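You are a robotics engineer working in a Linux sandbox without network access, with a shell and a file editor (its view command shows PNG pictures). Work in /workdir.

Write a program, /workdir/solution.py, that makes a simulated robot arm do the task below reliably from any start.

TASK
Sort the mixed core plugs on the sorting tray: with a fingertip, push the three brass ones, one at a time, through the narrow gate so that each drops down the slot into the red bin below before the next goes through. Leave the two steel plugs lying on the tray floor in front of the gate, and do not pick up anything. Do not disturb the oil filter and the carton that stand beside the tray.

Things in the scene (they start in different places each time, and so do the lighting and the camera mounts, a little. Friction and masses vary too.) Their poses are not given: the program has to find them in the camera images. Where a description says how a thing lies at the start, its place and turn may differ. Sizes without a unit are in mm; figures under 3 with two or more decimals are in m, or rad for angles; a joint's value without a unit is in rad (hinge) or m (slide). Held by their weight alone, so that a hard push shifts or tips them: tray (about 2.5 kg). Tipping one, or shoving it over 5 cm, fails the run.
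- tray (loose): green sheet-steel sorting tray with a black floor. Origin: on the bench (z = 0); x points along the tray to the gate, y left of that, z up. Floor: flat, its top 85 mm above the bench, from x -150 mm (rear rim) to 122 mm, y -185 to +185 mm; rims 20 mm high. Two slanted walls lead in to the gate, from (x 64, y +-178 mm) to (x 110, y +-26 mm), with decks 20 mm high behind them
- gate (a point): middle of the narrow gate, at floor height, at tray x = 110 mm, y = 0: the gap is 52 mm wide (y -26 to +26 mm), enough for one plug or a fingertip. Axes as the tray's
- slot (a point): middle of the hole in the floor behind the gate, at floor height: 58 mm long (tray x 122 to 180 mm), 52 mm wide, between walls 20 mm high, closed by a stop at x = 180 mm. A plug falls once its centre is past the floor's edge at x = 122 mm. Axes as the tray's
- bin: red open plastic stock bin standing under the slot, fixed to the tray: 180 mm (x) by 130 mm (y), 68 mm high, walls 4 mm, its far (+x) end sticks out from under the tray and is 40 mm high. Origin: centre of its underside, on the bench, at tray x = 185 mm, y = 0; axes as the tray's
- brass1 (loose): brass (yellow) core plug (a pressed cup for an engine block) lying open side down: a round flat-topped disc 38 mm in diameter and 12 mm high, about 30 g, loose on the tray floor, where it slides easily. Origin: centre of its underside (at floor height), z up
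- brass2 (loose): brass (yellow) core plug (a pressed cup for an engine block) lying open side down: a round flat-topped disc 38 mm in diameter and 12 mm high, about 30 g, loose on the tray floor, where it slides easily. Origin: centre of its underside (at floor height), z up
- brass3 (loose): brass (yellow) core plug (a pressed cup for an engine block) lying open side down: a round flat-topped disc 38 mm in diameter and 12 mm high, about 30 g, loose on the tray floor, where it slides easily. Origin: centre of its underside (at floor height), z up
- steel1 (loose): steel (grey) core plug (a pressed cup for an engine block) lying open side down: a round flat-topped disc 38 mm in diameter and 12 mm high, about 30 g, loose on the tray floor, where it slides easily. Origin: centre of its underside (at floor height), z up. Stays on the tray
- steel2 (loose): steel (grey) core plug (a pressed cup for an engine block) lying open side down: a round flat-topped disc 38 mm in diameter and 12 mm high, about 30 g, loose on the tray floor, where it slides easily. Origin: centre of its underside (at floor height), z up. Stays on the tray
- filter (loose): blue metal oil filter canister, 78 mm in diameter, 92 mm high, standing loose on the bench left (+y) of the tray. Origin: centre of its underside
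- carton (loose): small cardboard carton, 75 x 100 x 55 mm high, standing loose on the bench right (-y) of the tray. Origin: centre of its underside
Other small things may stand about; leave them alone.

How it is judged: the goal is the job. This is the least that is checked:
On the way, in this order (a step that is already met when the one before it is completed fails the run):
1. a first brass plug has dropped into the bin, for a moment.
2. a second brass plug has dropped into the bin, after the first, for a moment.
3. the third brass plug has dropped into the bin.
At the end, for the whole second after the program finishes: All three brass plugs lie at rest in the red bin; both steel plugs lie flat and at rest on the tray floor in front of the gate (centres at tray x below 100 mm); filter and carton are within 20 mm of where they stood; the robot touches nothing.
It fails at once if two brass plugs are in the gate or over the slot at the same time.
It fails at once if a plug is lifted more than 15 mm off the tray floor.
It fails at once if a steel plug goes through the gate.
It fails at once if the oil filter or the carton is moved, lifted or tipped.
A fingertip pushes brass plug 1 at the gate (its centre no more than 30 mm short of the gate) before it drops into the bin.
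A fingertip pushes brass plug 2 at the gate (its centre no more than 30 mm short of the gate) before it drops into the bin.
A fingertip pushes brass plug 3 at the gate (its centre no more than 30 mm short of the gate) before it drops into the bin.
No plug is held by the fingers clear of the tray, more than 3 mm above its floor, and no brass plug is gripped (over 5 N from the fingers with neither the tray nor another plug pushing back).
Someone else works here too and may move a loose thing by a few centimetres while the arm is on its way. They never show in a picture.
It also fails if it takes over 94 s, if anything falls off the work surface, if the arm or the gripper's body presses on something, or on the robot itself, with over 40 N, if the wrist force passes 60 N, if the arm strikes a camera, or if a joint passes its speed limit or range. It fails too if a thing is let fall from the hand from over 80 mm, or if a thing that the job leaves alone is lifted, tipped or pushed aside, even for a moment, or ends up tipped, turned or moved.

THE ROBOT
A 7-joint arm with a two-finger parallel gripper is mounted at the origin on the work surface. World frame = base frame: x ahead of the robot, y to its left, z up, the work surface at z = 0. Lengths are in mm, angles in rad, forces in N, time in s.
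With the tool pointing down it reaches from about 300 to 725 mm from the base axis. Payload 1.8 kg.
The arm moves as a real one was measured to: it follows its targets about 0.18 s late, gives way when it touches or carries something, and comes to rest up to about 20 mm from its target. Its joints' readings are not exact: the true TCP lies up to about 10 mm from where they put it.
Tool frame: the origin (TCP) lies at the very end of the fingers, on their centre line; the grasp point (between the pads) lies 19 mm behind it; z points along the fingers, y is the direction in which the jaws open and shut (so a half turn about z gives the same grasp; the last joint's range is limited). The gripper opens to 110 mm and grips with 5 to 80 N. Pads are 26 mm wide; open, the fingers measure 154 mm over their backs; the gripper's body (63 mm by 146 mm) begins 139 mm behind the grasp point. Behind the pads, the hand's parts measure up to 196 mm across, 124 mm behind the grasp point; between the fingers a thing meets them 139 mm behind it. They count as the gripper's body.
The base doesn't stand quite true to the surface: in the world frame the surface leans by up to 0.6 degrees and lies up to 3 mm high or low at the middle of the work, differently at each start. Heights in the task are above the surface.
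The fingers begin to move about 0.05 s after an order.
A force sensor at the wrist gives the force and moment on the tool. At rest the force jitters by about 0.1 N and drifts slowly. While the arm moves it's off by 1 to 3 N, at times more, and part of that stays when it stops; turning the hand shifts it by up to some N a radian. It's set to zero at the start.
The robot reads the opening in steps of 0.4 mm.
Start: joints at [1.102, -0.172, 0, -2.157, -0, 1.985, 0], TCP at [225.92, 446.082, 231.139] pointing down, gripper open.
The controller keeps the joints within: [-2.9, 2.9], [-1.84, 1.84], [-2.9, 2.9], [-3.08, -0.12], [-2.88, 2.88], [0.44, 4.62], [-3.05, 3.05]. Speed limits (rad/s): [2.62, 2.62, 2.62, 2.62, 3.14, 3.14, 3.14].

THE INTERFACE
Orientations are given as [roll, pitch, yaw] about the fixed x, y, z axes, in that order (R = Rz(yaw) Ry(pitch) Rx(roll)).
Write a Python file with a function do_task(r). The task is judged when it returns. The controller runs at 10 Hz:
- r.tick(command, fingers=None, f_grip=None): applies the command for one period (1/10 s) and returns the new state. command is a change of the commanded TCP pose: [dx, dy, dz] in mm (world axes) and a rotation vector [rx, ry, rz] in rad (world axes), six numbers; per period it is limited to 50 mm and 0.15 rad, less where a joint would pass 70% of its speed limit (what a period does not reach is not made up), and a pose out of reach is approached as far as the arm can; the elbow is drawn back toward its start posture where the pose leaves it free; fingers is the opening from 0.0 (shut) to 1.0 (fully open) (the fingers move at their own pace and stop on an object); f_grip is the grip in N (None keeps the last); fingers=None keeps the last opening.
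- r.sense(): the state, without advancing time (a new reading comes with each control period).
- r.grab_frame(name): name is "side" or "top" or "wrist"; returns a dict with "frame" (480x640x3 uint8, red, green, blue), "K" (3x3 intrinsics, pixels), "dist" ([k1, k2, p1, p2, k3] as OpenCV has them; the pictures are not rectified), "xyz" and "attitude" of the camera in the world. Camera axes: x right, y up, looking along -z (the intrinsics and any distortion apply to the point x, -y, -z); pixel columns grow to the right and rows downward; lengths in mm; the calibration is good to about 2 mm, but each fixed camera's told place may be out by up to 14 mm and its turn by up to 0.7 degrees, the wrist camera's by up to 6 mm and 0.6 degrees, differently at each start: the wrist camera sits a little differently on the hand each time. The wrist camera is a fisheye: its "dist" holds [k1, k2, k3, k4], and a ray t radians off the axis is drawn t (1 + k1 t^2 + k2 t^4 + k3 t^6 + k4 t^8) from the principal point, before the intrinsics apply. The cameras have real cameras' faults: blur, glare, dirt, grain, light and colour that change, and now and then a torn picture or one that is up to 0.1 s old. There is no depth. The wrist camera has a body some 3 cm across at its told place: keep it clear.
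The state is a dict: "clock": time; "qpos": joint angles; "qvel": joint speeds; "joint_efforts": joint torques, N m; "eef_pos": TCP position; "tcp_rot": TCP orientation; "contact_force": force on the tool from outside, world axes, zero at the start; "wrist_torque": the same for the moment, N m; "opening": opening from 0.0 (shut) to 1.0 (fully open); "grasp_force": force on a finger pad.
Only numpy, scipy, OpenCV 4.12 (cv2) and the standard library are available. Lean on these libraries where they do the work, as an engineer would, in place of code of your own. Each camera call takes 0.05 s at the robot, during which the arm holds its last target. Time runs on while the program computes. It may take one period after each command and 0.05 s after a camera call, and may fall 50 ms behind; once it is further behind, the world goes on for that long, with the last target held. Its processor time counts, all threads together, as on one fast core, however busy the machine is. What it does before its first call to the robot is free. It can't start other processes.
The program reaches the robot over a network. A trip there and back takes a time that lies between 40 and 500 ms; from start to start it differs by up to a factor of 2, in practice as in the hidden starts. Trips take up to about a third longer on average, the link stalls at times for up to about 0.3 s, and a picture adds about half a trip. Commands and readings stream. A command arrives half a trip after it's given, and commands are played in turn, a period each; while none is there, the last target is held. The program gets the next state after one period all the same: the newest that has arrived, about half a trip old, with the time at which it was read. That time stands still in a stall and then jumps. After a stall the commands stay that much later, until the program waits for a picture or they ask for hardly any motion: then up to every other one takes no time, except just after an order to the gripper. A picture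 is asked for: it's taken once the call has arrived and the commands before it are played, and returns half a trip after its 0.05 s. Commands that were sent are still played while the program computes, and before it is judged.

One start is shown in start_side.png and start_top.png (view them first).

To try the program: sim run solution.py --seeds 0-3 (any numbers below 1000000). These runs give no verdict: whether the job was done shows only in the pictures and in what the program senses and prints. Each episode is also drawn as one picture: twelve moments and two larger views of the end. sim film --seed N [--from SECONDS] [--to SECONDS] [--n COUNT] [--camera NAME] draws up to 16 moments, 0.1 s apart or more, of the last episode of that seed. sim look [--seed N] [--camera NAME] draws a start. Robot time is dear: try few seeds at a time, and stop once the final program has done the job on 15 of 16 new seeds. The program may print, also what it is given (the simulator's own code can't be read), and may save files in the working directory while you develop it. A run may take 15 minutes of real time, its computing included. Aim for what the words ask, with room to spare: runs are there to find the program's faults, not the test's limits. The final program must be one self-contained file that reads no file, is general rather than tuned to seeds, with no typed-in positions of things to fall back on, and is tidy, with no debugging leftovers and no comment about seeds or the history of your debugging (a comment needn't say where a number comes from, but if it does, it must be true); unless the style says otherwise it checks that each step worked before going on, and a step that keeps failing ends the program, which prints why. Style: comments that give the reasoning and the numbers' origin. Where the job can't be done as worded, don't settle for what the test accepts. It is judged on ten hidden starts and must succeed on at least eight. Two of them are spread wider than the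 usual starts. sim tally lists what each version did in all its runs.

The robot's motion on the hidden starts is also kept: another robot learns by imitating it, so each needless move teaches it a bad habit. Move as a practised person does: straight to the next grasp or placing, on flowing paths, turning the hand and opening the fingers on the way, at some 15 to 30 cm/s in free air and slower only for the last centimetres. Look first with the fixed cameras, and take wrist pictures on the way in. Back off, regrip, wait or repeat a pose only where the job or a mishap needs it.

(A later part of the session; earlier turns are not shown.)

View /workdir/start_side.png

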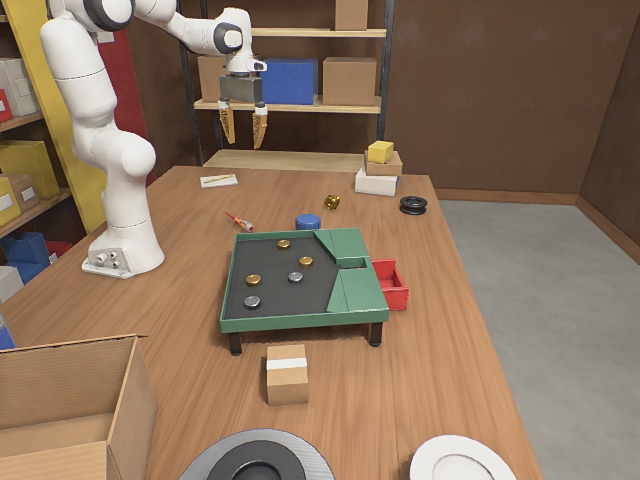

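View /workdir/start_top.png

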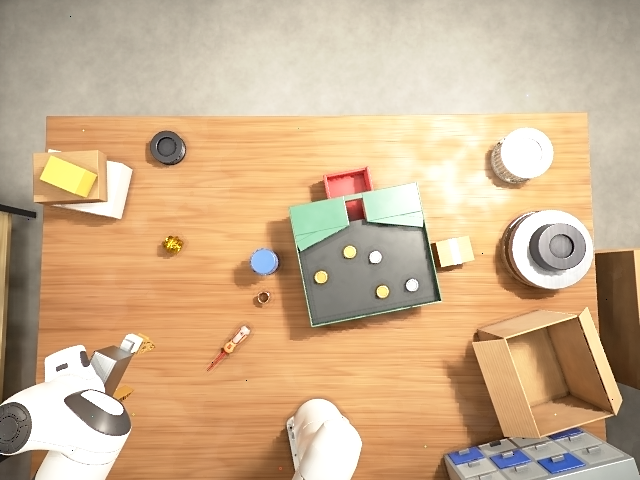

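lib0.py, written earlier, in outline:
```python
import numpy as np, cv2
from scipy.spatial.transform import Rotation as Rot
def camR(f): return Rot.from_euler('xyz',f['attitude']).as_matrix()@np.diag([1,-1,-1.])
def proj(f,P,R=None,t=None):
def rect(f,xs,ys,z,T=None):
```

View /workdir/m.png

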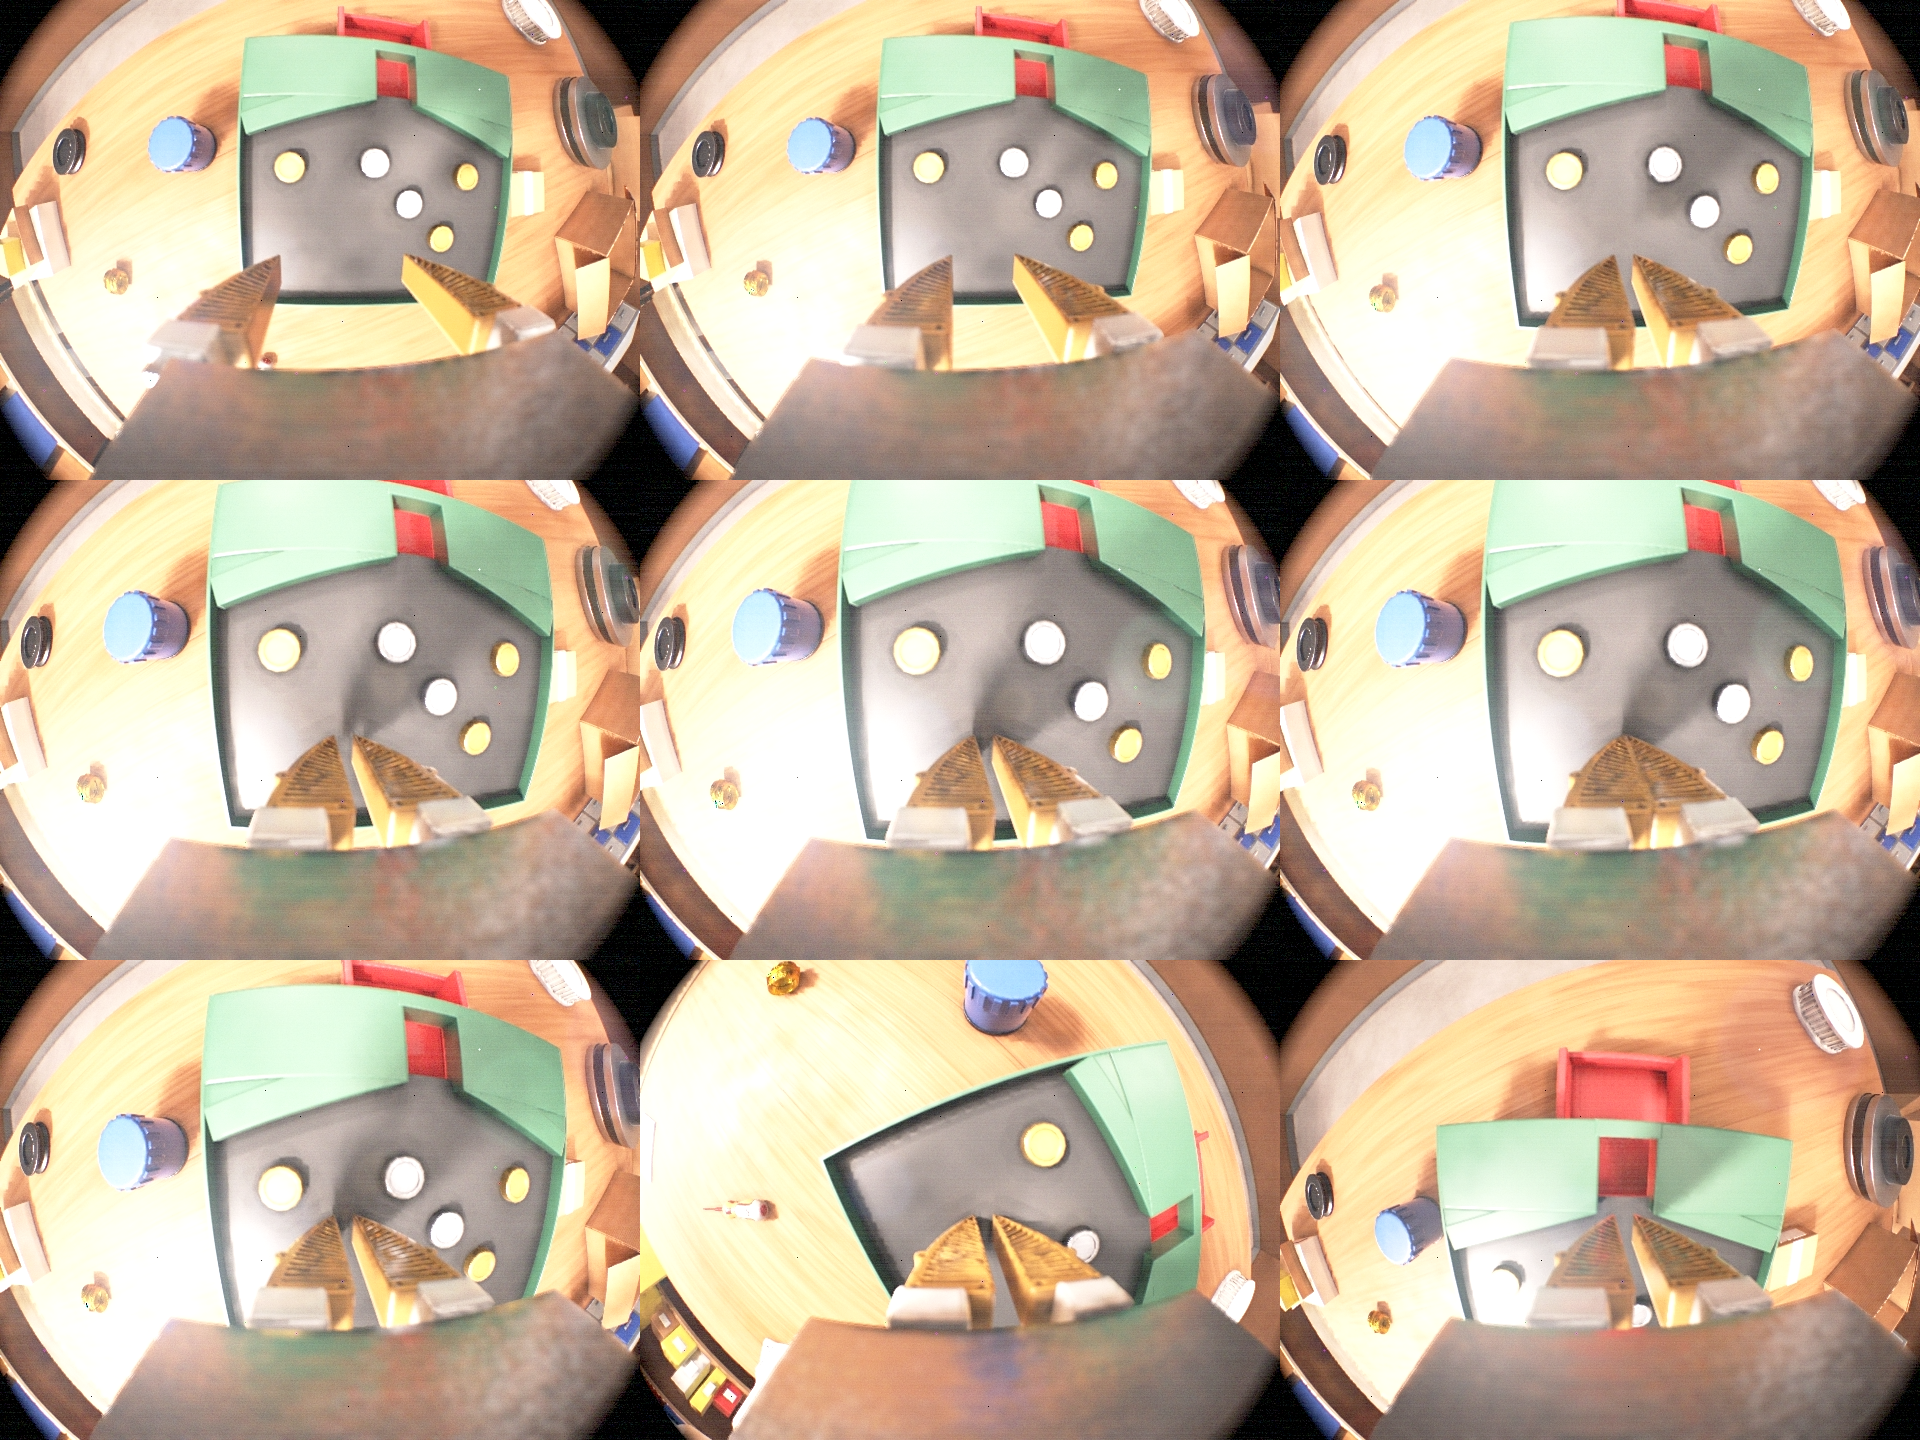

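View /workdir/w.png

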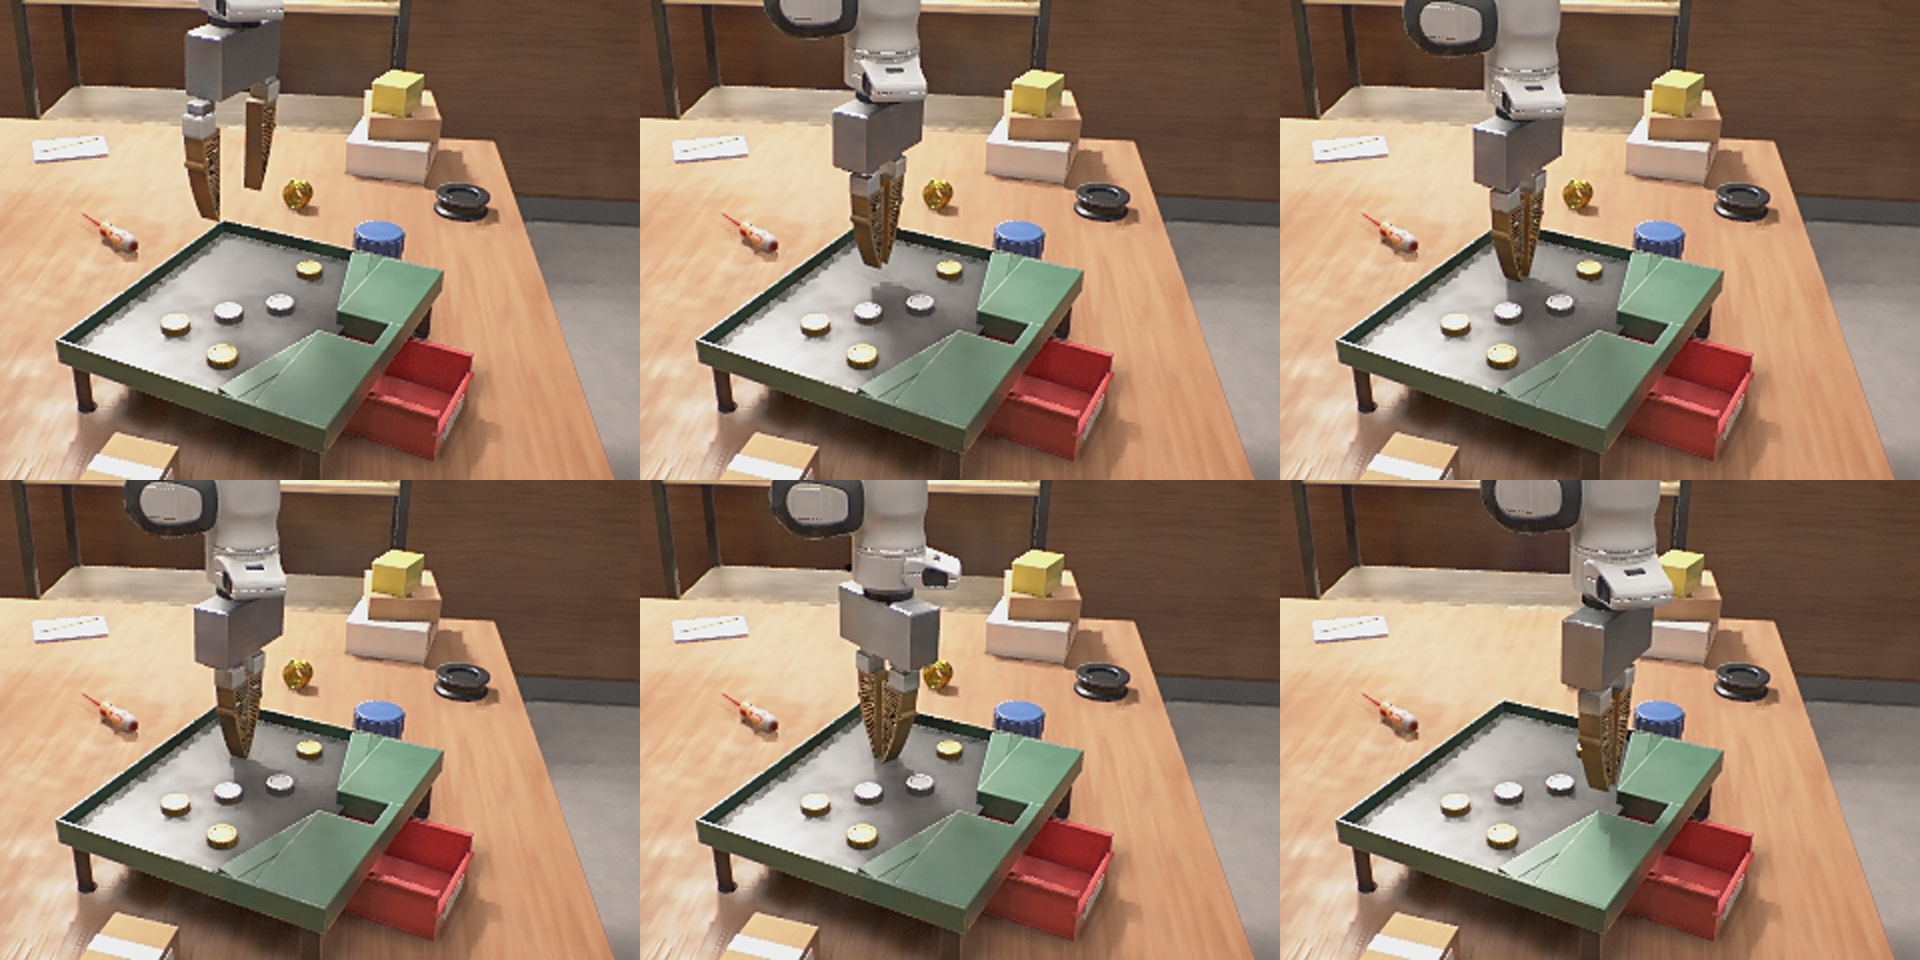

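```bash
cd /workdir; cat > a.py <<'E'
from lib0 import *
import pickle
np.set_printoptions(precision=2,suppress=True,linewidth=200)
log,pics=pickle.load(open('d/p1.pk','rb'))
out=[]
for n,f,s,i in pics:
    if n!='wrist':continue
    R=Rot.from_euler('xyz',s['tcp_rot']).as_matrix();t=R.T@(f['xyz']-s['eef_pos']);Rc=R.T@camR(f)
    print(t,Rot.from_matrix(Rc).as_rotvec(),Rc.round(4).tolist(),s['opening'])
    g=s['opening']*55
    im=cv2.resize(f['frame'][230:350,260:420,::-1],None,fx=6,fy=6,interpolation=cv2.INTER_CUBIC)
    for y in (-g,g):
      for x in(-8,8):
        for z in (0,-20,-40,-60):
          u=proj(f,np.array([x,y,z]),Rc,t);cv2.circle(im,tuple(((u-[260,230]+.5)*6).astype(int).tolist()),3,(255,0,0),-1)
    out.append(im)
cv2.imwrite('m.png',np.vstack([np.hstack([out[0],out[1]]),np.hstack([out[2],out[7]])]))
E
python3 a.py
```

View /workdir/m.png

```text
[  73.22  -22.84 -222.24] [-0.17 -0.17  1.56] [[0.0005, -0.9761, -0.2172], [1.0, 0.0004, 0.0004], [-0.0003, -0.2172, 0.9761]] 1.0002533936651583
[  73.21  -22.87 -222.21] [-0.17 -0.17  1.56] [[0.0004, -0.9761, -0.2173], [1.0, 0.0003, 0.0005], [-0.0004, -0.2173, 0.9761]] 0.5001266968325792
[  73.21  -22.86 -222.19] [-0.17 -0.17  1.56] [[-0.0002, -0.9761, -0.2172], [1.0, -0.0003, 0.0005], [-0.0006, -0.2172, 0.9761]] 0.14971945701357467
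[  73.21  -22.86 -222.21] [-0.17 -0.17  1.56] [[-0.0003, -0.9761, -0.2172], [1.0, -0.0005, 0.0005], [-0.0006, -0.2172, 0.9761]] 0.14971945701357467
[  73.21  -22.85 -222.21] [-0.17 -0.17  1.56] [[-0.0004, -0.9761, -0.2172], [1.0, -0.0005, 0.0005], [-0.0006, -0.2172, 0.9761]] 0.14971945701357467
[  73.21  -22.85 -222.21] [-0.17 -0.17  1.56] [[-0.0004, -0.9761, -0.2172], [1.0, -0.0005, 0.0005], [-0.0006, -0.2172, 0.9761]] 0.00318552036199095
[  73.21  -22.86 -222.21] [-0.17 -0.17  1.56] [[-0.0004, -0.9761, -0.2172], [1.0, -0.0005, 0.0005], [-0.0006, -0.2172, 0.9761]] 0.14971945701357467
[  73.21  -22.85 -222.21] [-0.17 -0.17  1.56] [[-0.0004, -0.9761, -0.2172], [1.0, -0.0005, 0.0005], [-0.0006, -0.2172, 0.9761]] 0.14971945701357467
[  73.2   -22.82 -222.22] [-0.17 -0.17  1.56] [[-0.0002, -0.9762, -0.2171], [1.0, -0.0005, 0.0011], [-0.0012, -0.2171, 0.9762]] 0.14971945701357467
```

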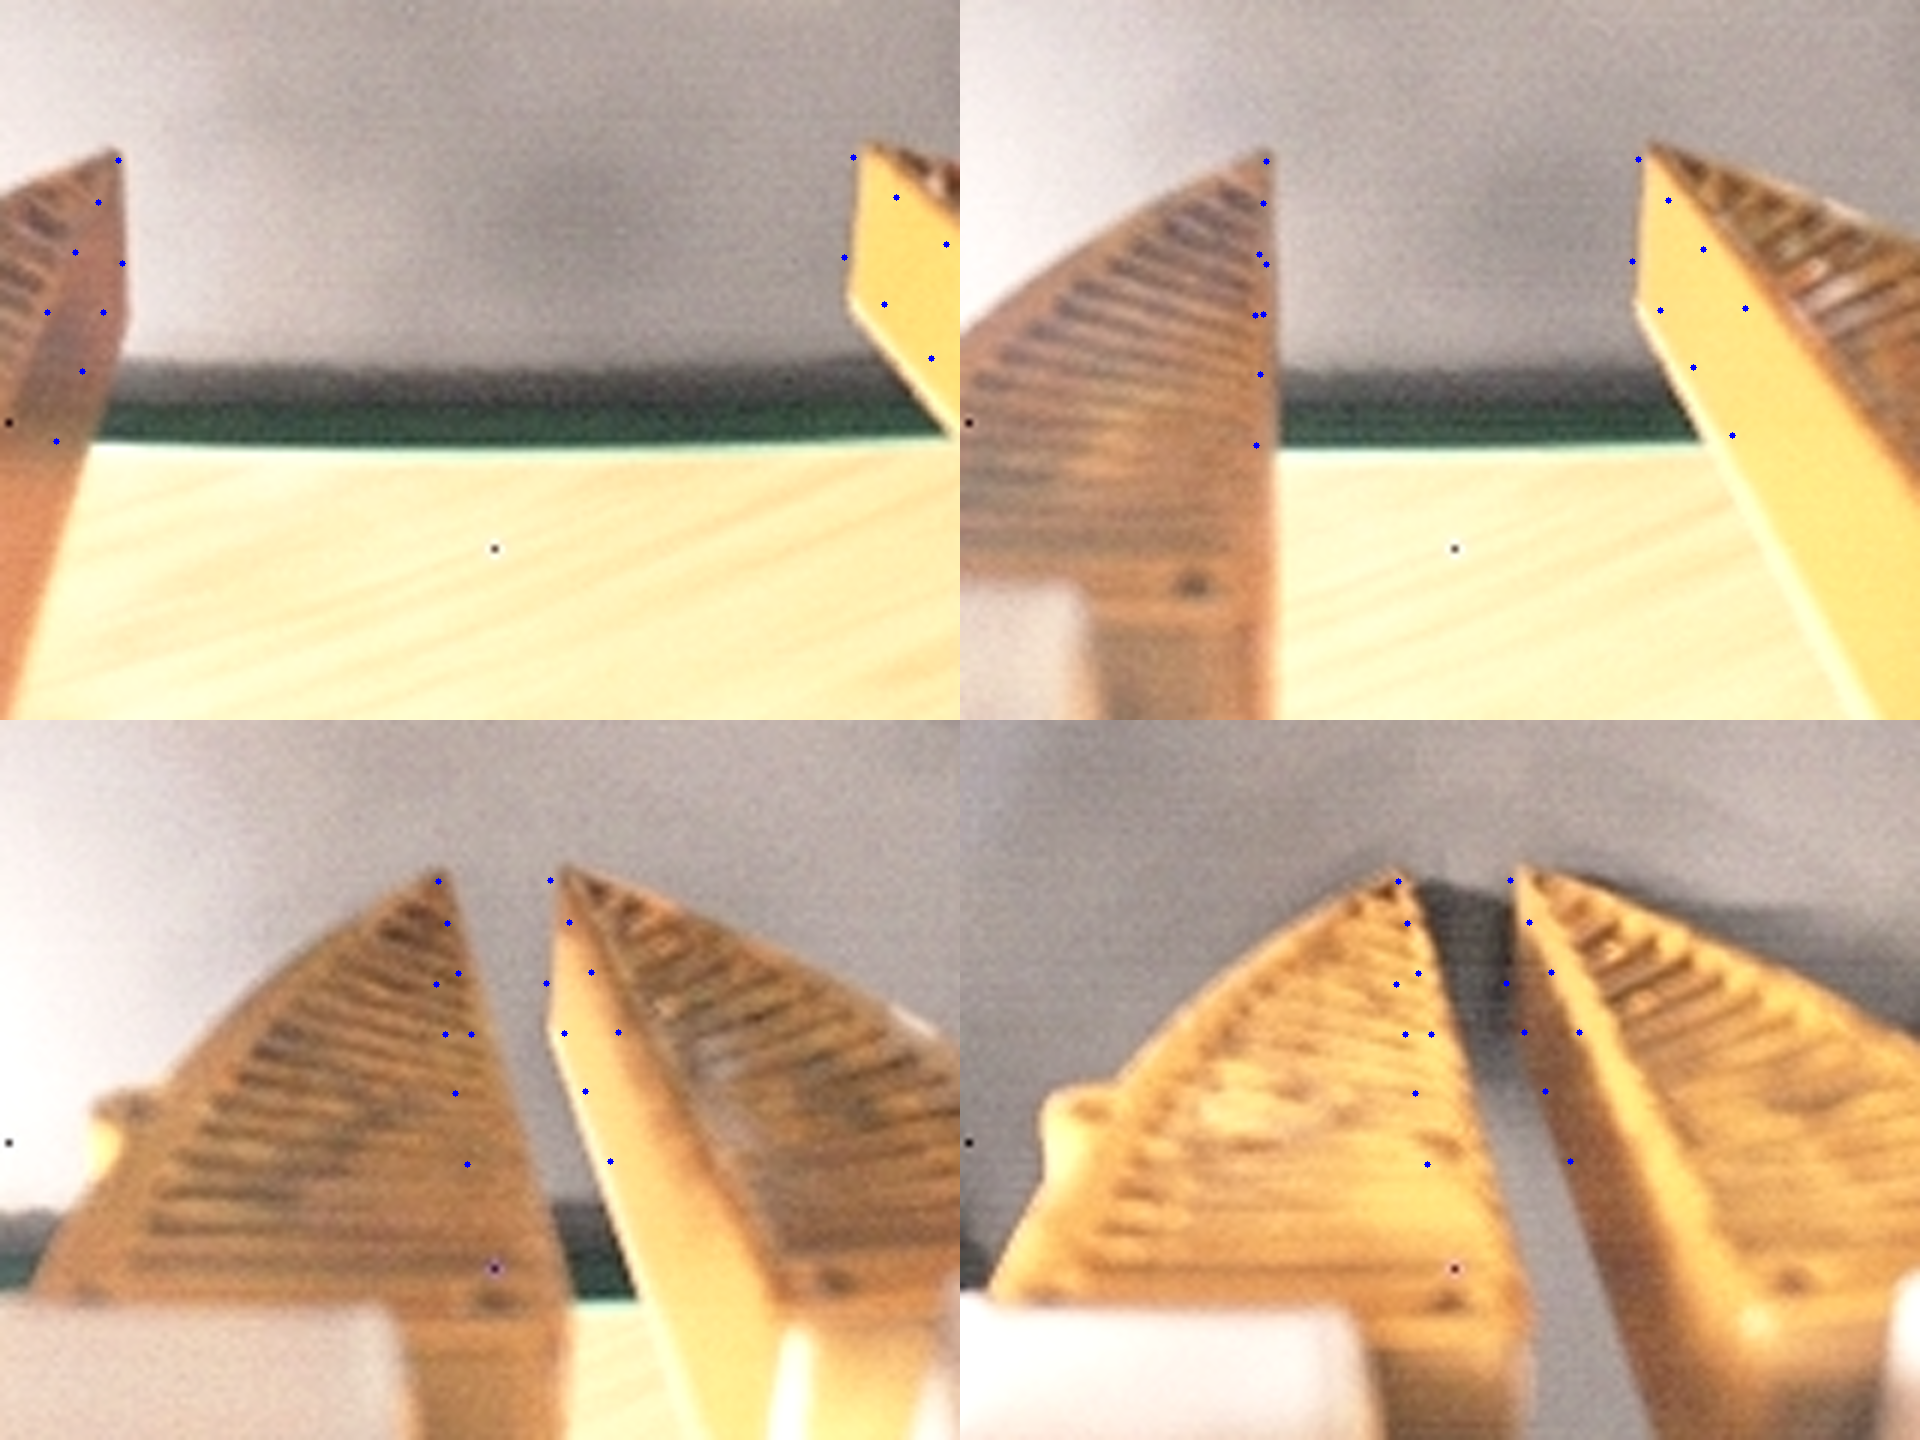

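```bash
cd /workdir; cat lib0.py > p2.py; cat >> p2.py <<'E'
import pickle
def do_task(r):
    log=[];pics=[]
    s=r.sense(); cmd=s['eef_pos'].copy(); yaw=s['tcp_rot'][2]
    def pic(*ns):
        for n in ns: pics.append((n,r.grab_frame(n),r.sense(),len(log)))
    pic('top','side')
    f=pics[0][1]
    xs=np.arange(200,900,3.);ys=np.arange(-450,450,3.)
    im=cv2.GaussianBlur(rect(f,xs,ys,105),(0,0),1).astype(float)
    g=((im[...,1]-im[...,0])/(im.sum(-1)+30)>0.03).astype(np.uint8)
    g=cv2.morphologyEx(cv2.morphologyEx(g,cv2.MORPH_OPEN,np.ones((5,5))),cv2.MORPH_CLOSE,np.ones((25,25)))
    n,l,st,ce=cv2.connectedComponentsWithStats(g)
    k=1+np.argmax(st[1:,4]);i,j=np.nonzero(l==k);P=np.c_[xs[j],ys[i]]
    v=np.linalg.eigh(np.cov(P.T))[1][:,0];v*=np.sign(v[0])
    T=np.r_[P.mean(0)-141*v,np.arctan2(v[1],v[0])];c,sn=v;print(T)
    W=lambda x,y,z:np.array([T[0]+c*x-sn*y,T[1]+sn*x+c*y,z])
    def tick(d,dy=0,fi=None):
        nonlocal cmd,yaw
        s=r.tick([*d,0,0,dy],fi);cmd=cmd+d;yaw+=dy;log.append((cmd.copy(),yaw,s));return s
    def go(p,y,n,fi=None,w=0,at=None):
        d=p-cmd;dy=y-yaw;u=np.linspace(0,1,n+1);u=np.diff(u*u*(3-2*u))
        for i,k in enumerate(u):
            tick(d*k,dy*k,fi)
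            if i==at:pic('wrist')
        for k in range(w): tick(np.zeros(3),0,fi)
    go(W(-70,80,170),T[2]-.4,25,20/110,0,at=21)
    go(W(-70,80,125),T[2]-.4,6,None,4);pic('wrist')
    go(W(90,0,125),T[2],20,None,4,at=12);pic('wrist','side')
    go(W(-60,-120,125),T[2]+.9,12,None,4,at=9);pic('wrist')
    go(W(0,-50,125),T[2]+.6,12,None,2)
    go(W(0,-50,160),T[2]+.6,6,None,3)
    pickle.dump((log,pics,T),open('/workdir/d/p2_%d.pk'%int(f['xyz'][0]*1000),'wb'))
E
sim run p2.py --seeds 1-8; python3 -c "
import pickle,numpy as np,cv2,glob
rows=[]
for fn in sorted(glob.glob('d/p2_*')):
    log,pics,T=pickle.load(open(fn,'rb'))
    rows.append(np.hstack([cv2.resize(p[1]['frame'][...,::-1],(320,240),interpolation=cv2.INTER_AREA) for p in pics if p[0]=='wrist']))
cv2.imwrite('m.png',np.vstack(rows))
"
```

View /workdir/m.png

```text
seed 1: ran (12.52 s)
  peaks (forces smoothed over 0.04 s; joint_speed as a share of its limit): {'wrist_N': 1.71, 'joint_speed': 0.44}
  printed:
    [4.71392146e+02 2.06793334e+02 3.44111165e-01]
seed 2: ran (12.67 s)
  peaks (forces smoothed over 0.04 s; joint_speed as a share of its limit): {'wrist_N': 1.52, 'joint_speed': 0.38}
  printed:
    [ 5.43428021e+02  4.78274398e+00 -3.30941358e-01]
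seed 3: ran (12.43 s)
  peaks (forces smoothed over 0.04 s; joint_speed as a share of its limit): {'wrist_N': 1.88, 'joint_speed': 0.43}
  printed:
    [ 4.98860731e+02 -4.19264094e+01  6.34836233e-02]
seed 4: ran (12.47 s)
  peaks (forces smoothed over 0.04 s; joint_speed as a share of its limit): {'wrist_N': 1.51, 'joint_speed': 0.4}
  printed:
    [ 5.44465550e+02 -2.43338194e+01 -3.39267392e-01]
seed 5: ran (12.57 s)
  peaks (forces smoothed over 0.04 s; joint_speed as a share of its limit): {'wrist_N': 1.71, 'joint_speed': 0.42}
  printed:
    [ 4.83356429e+02 -3.30791698e+01 -5.40988672e-02]
seed 6: ran (12.85 s)
  peaks (forces smoothed over 0.04 s; joint_speed as a share of its limit): {'wrist_N': 1.68, 'joint_speed': 0.41}
  printed:
    [ 4.83738207e+02  4.35682876e+01 -8.99903559e-02]
seed 7: ran (12.32 s)
  peaks (forces smoothed over 0.04 s; joint_speed as a share of its limit): {'wrist_N': 1.42, 'joint_speed': 0.37}
  printed:
    [ 4.89814784e+02  1.77190398e+02 -2.10833580e-01]
seed 8: ran (12.67 s)
  peaks (forces smoothed over 0.04 s; joint_speed as a share of its limit): {'wrist_N': 1.73, 'joint_speed': 0.44}
  printed:
    [5.06444595e+02 1.01739801e+02 2.27632050e-01]
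seed 1 drawn, picture: /workdir/pics/film_10_1.png
seed 2 drawn, picture: /workdir/pics/film_10_2.png
seed 3 drawn, picture: /workdir/pics/film_10_3.png
seed 4 drawn, picture: /workdir/pics/film_10_4.png
seed 5 drawn, picture: /workdir/pics/film_10_5.png
seed 6 drawn, picture: /workdir/pics/film_10_6.png
seed 7 drawn, picture: /workdir/pics/film_10_7.png
seed 8 drawn, picture: /workdir/pics/film_10_8.png
8 run
```

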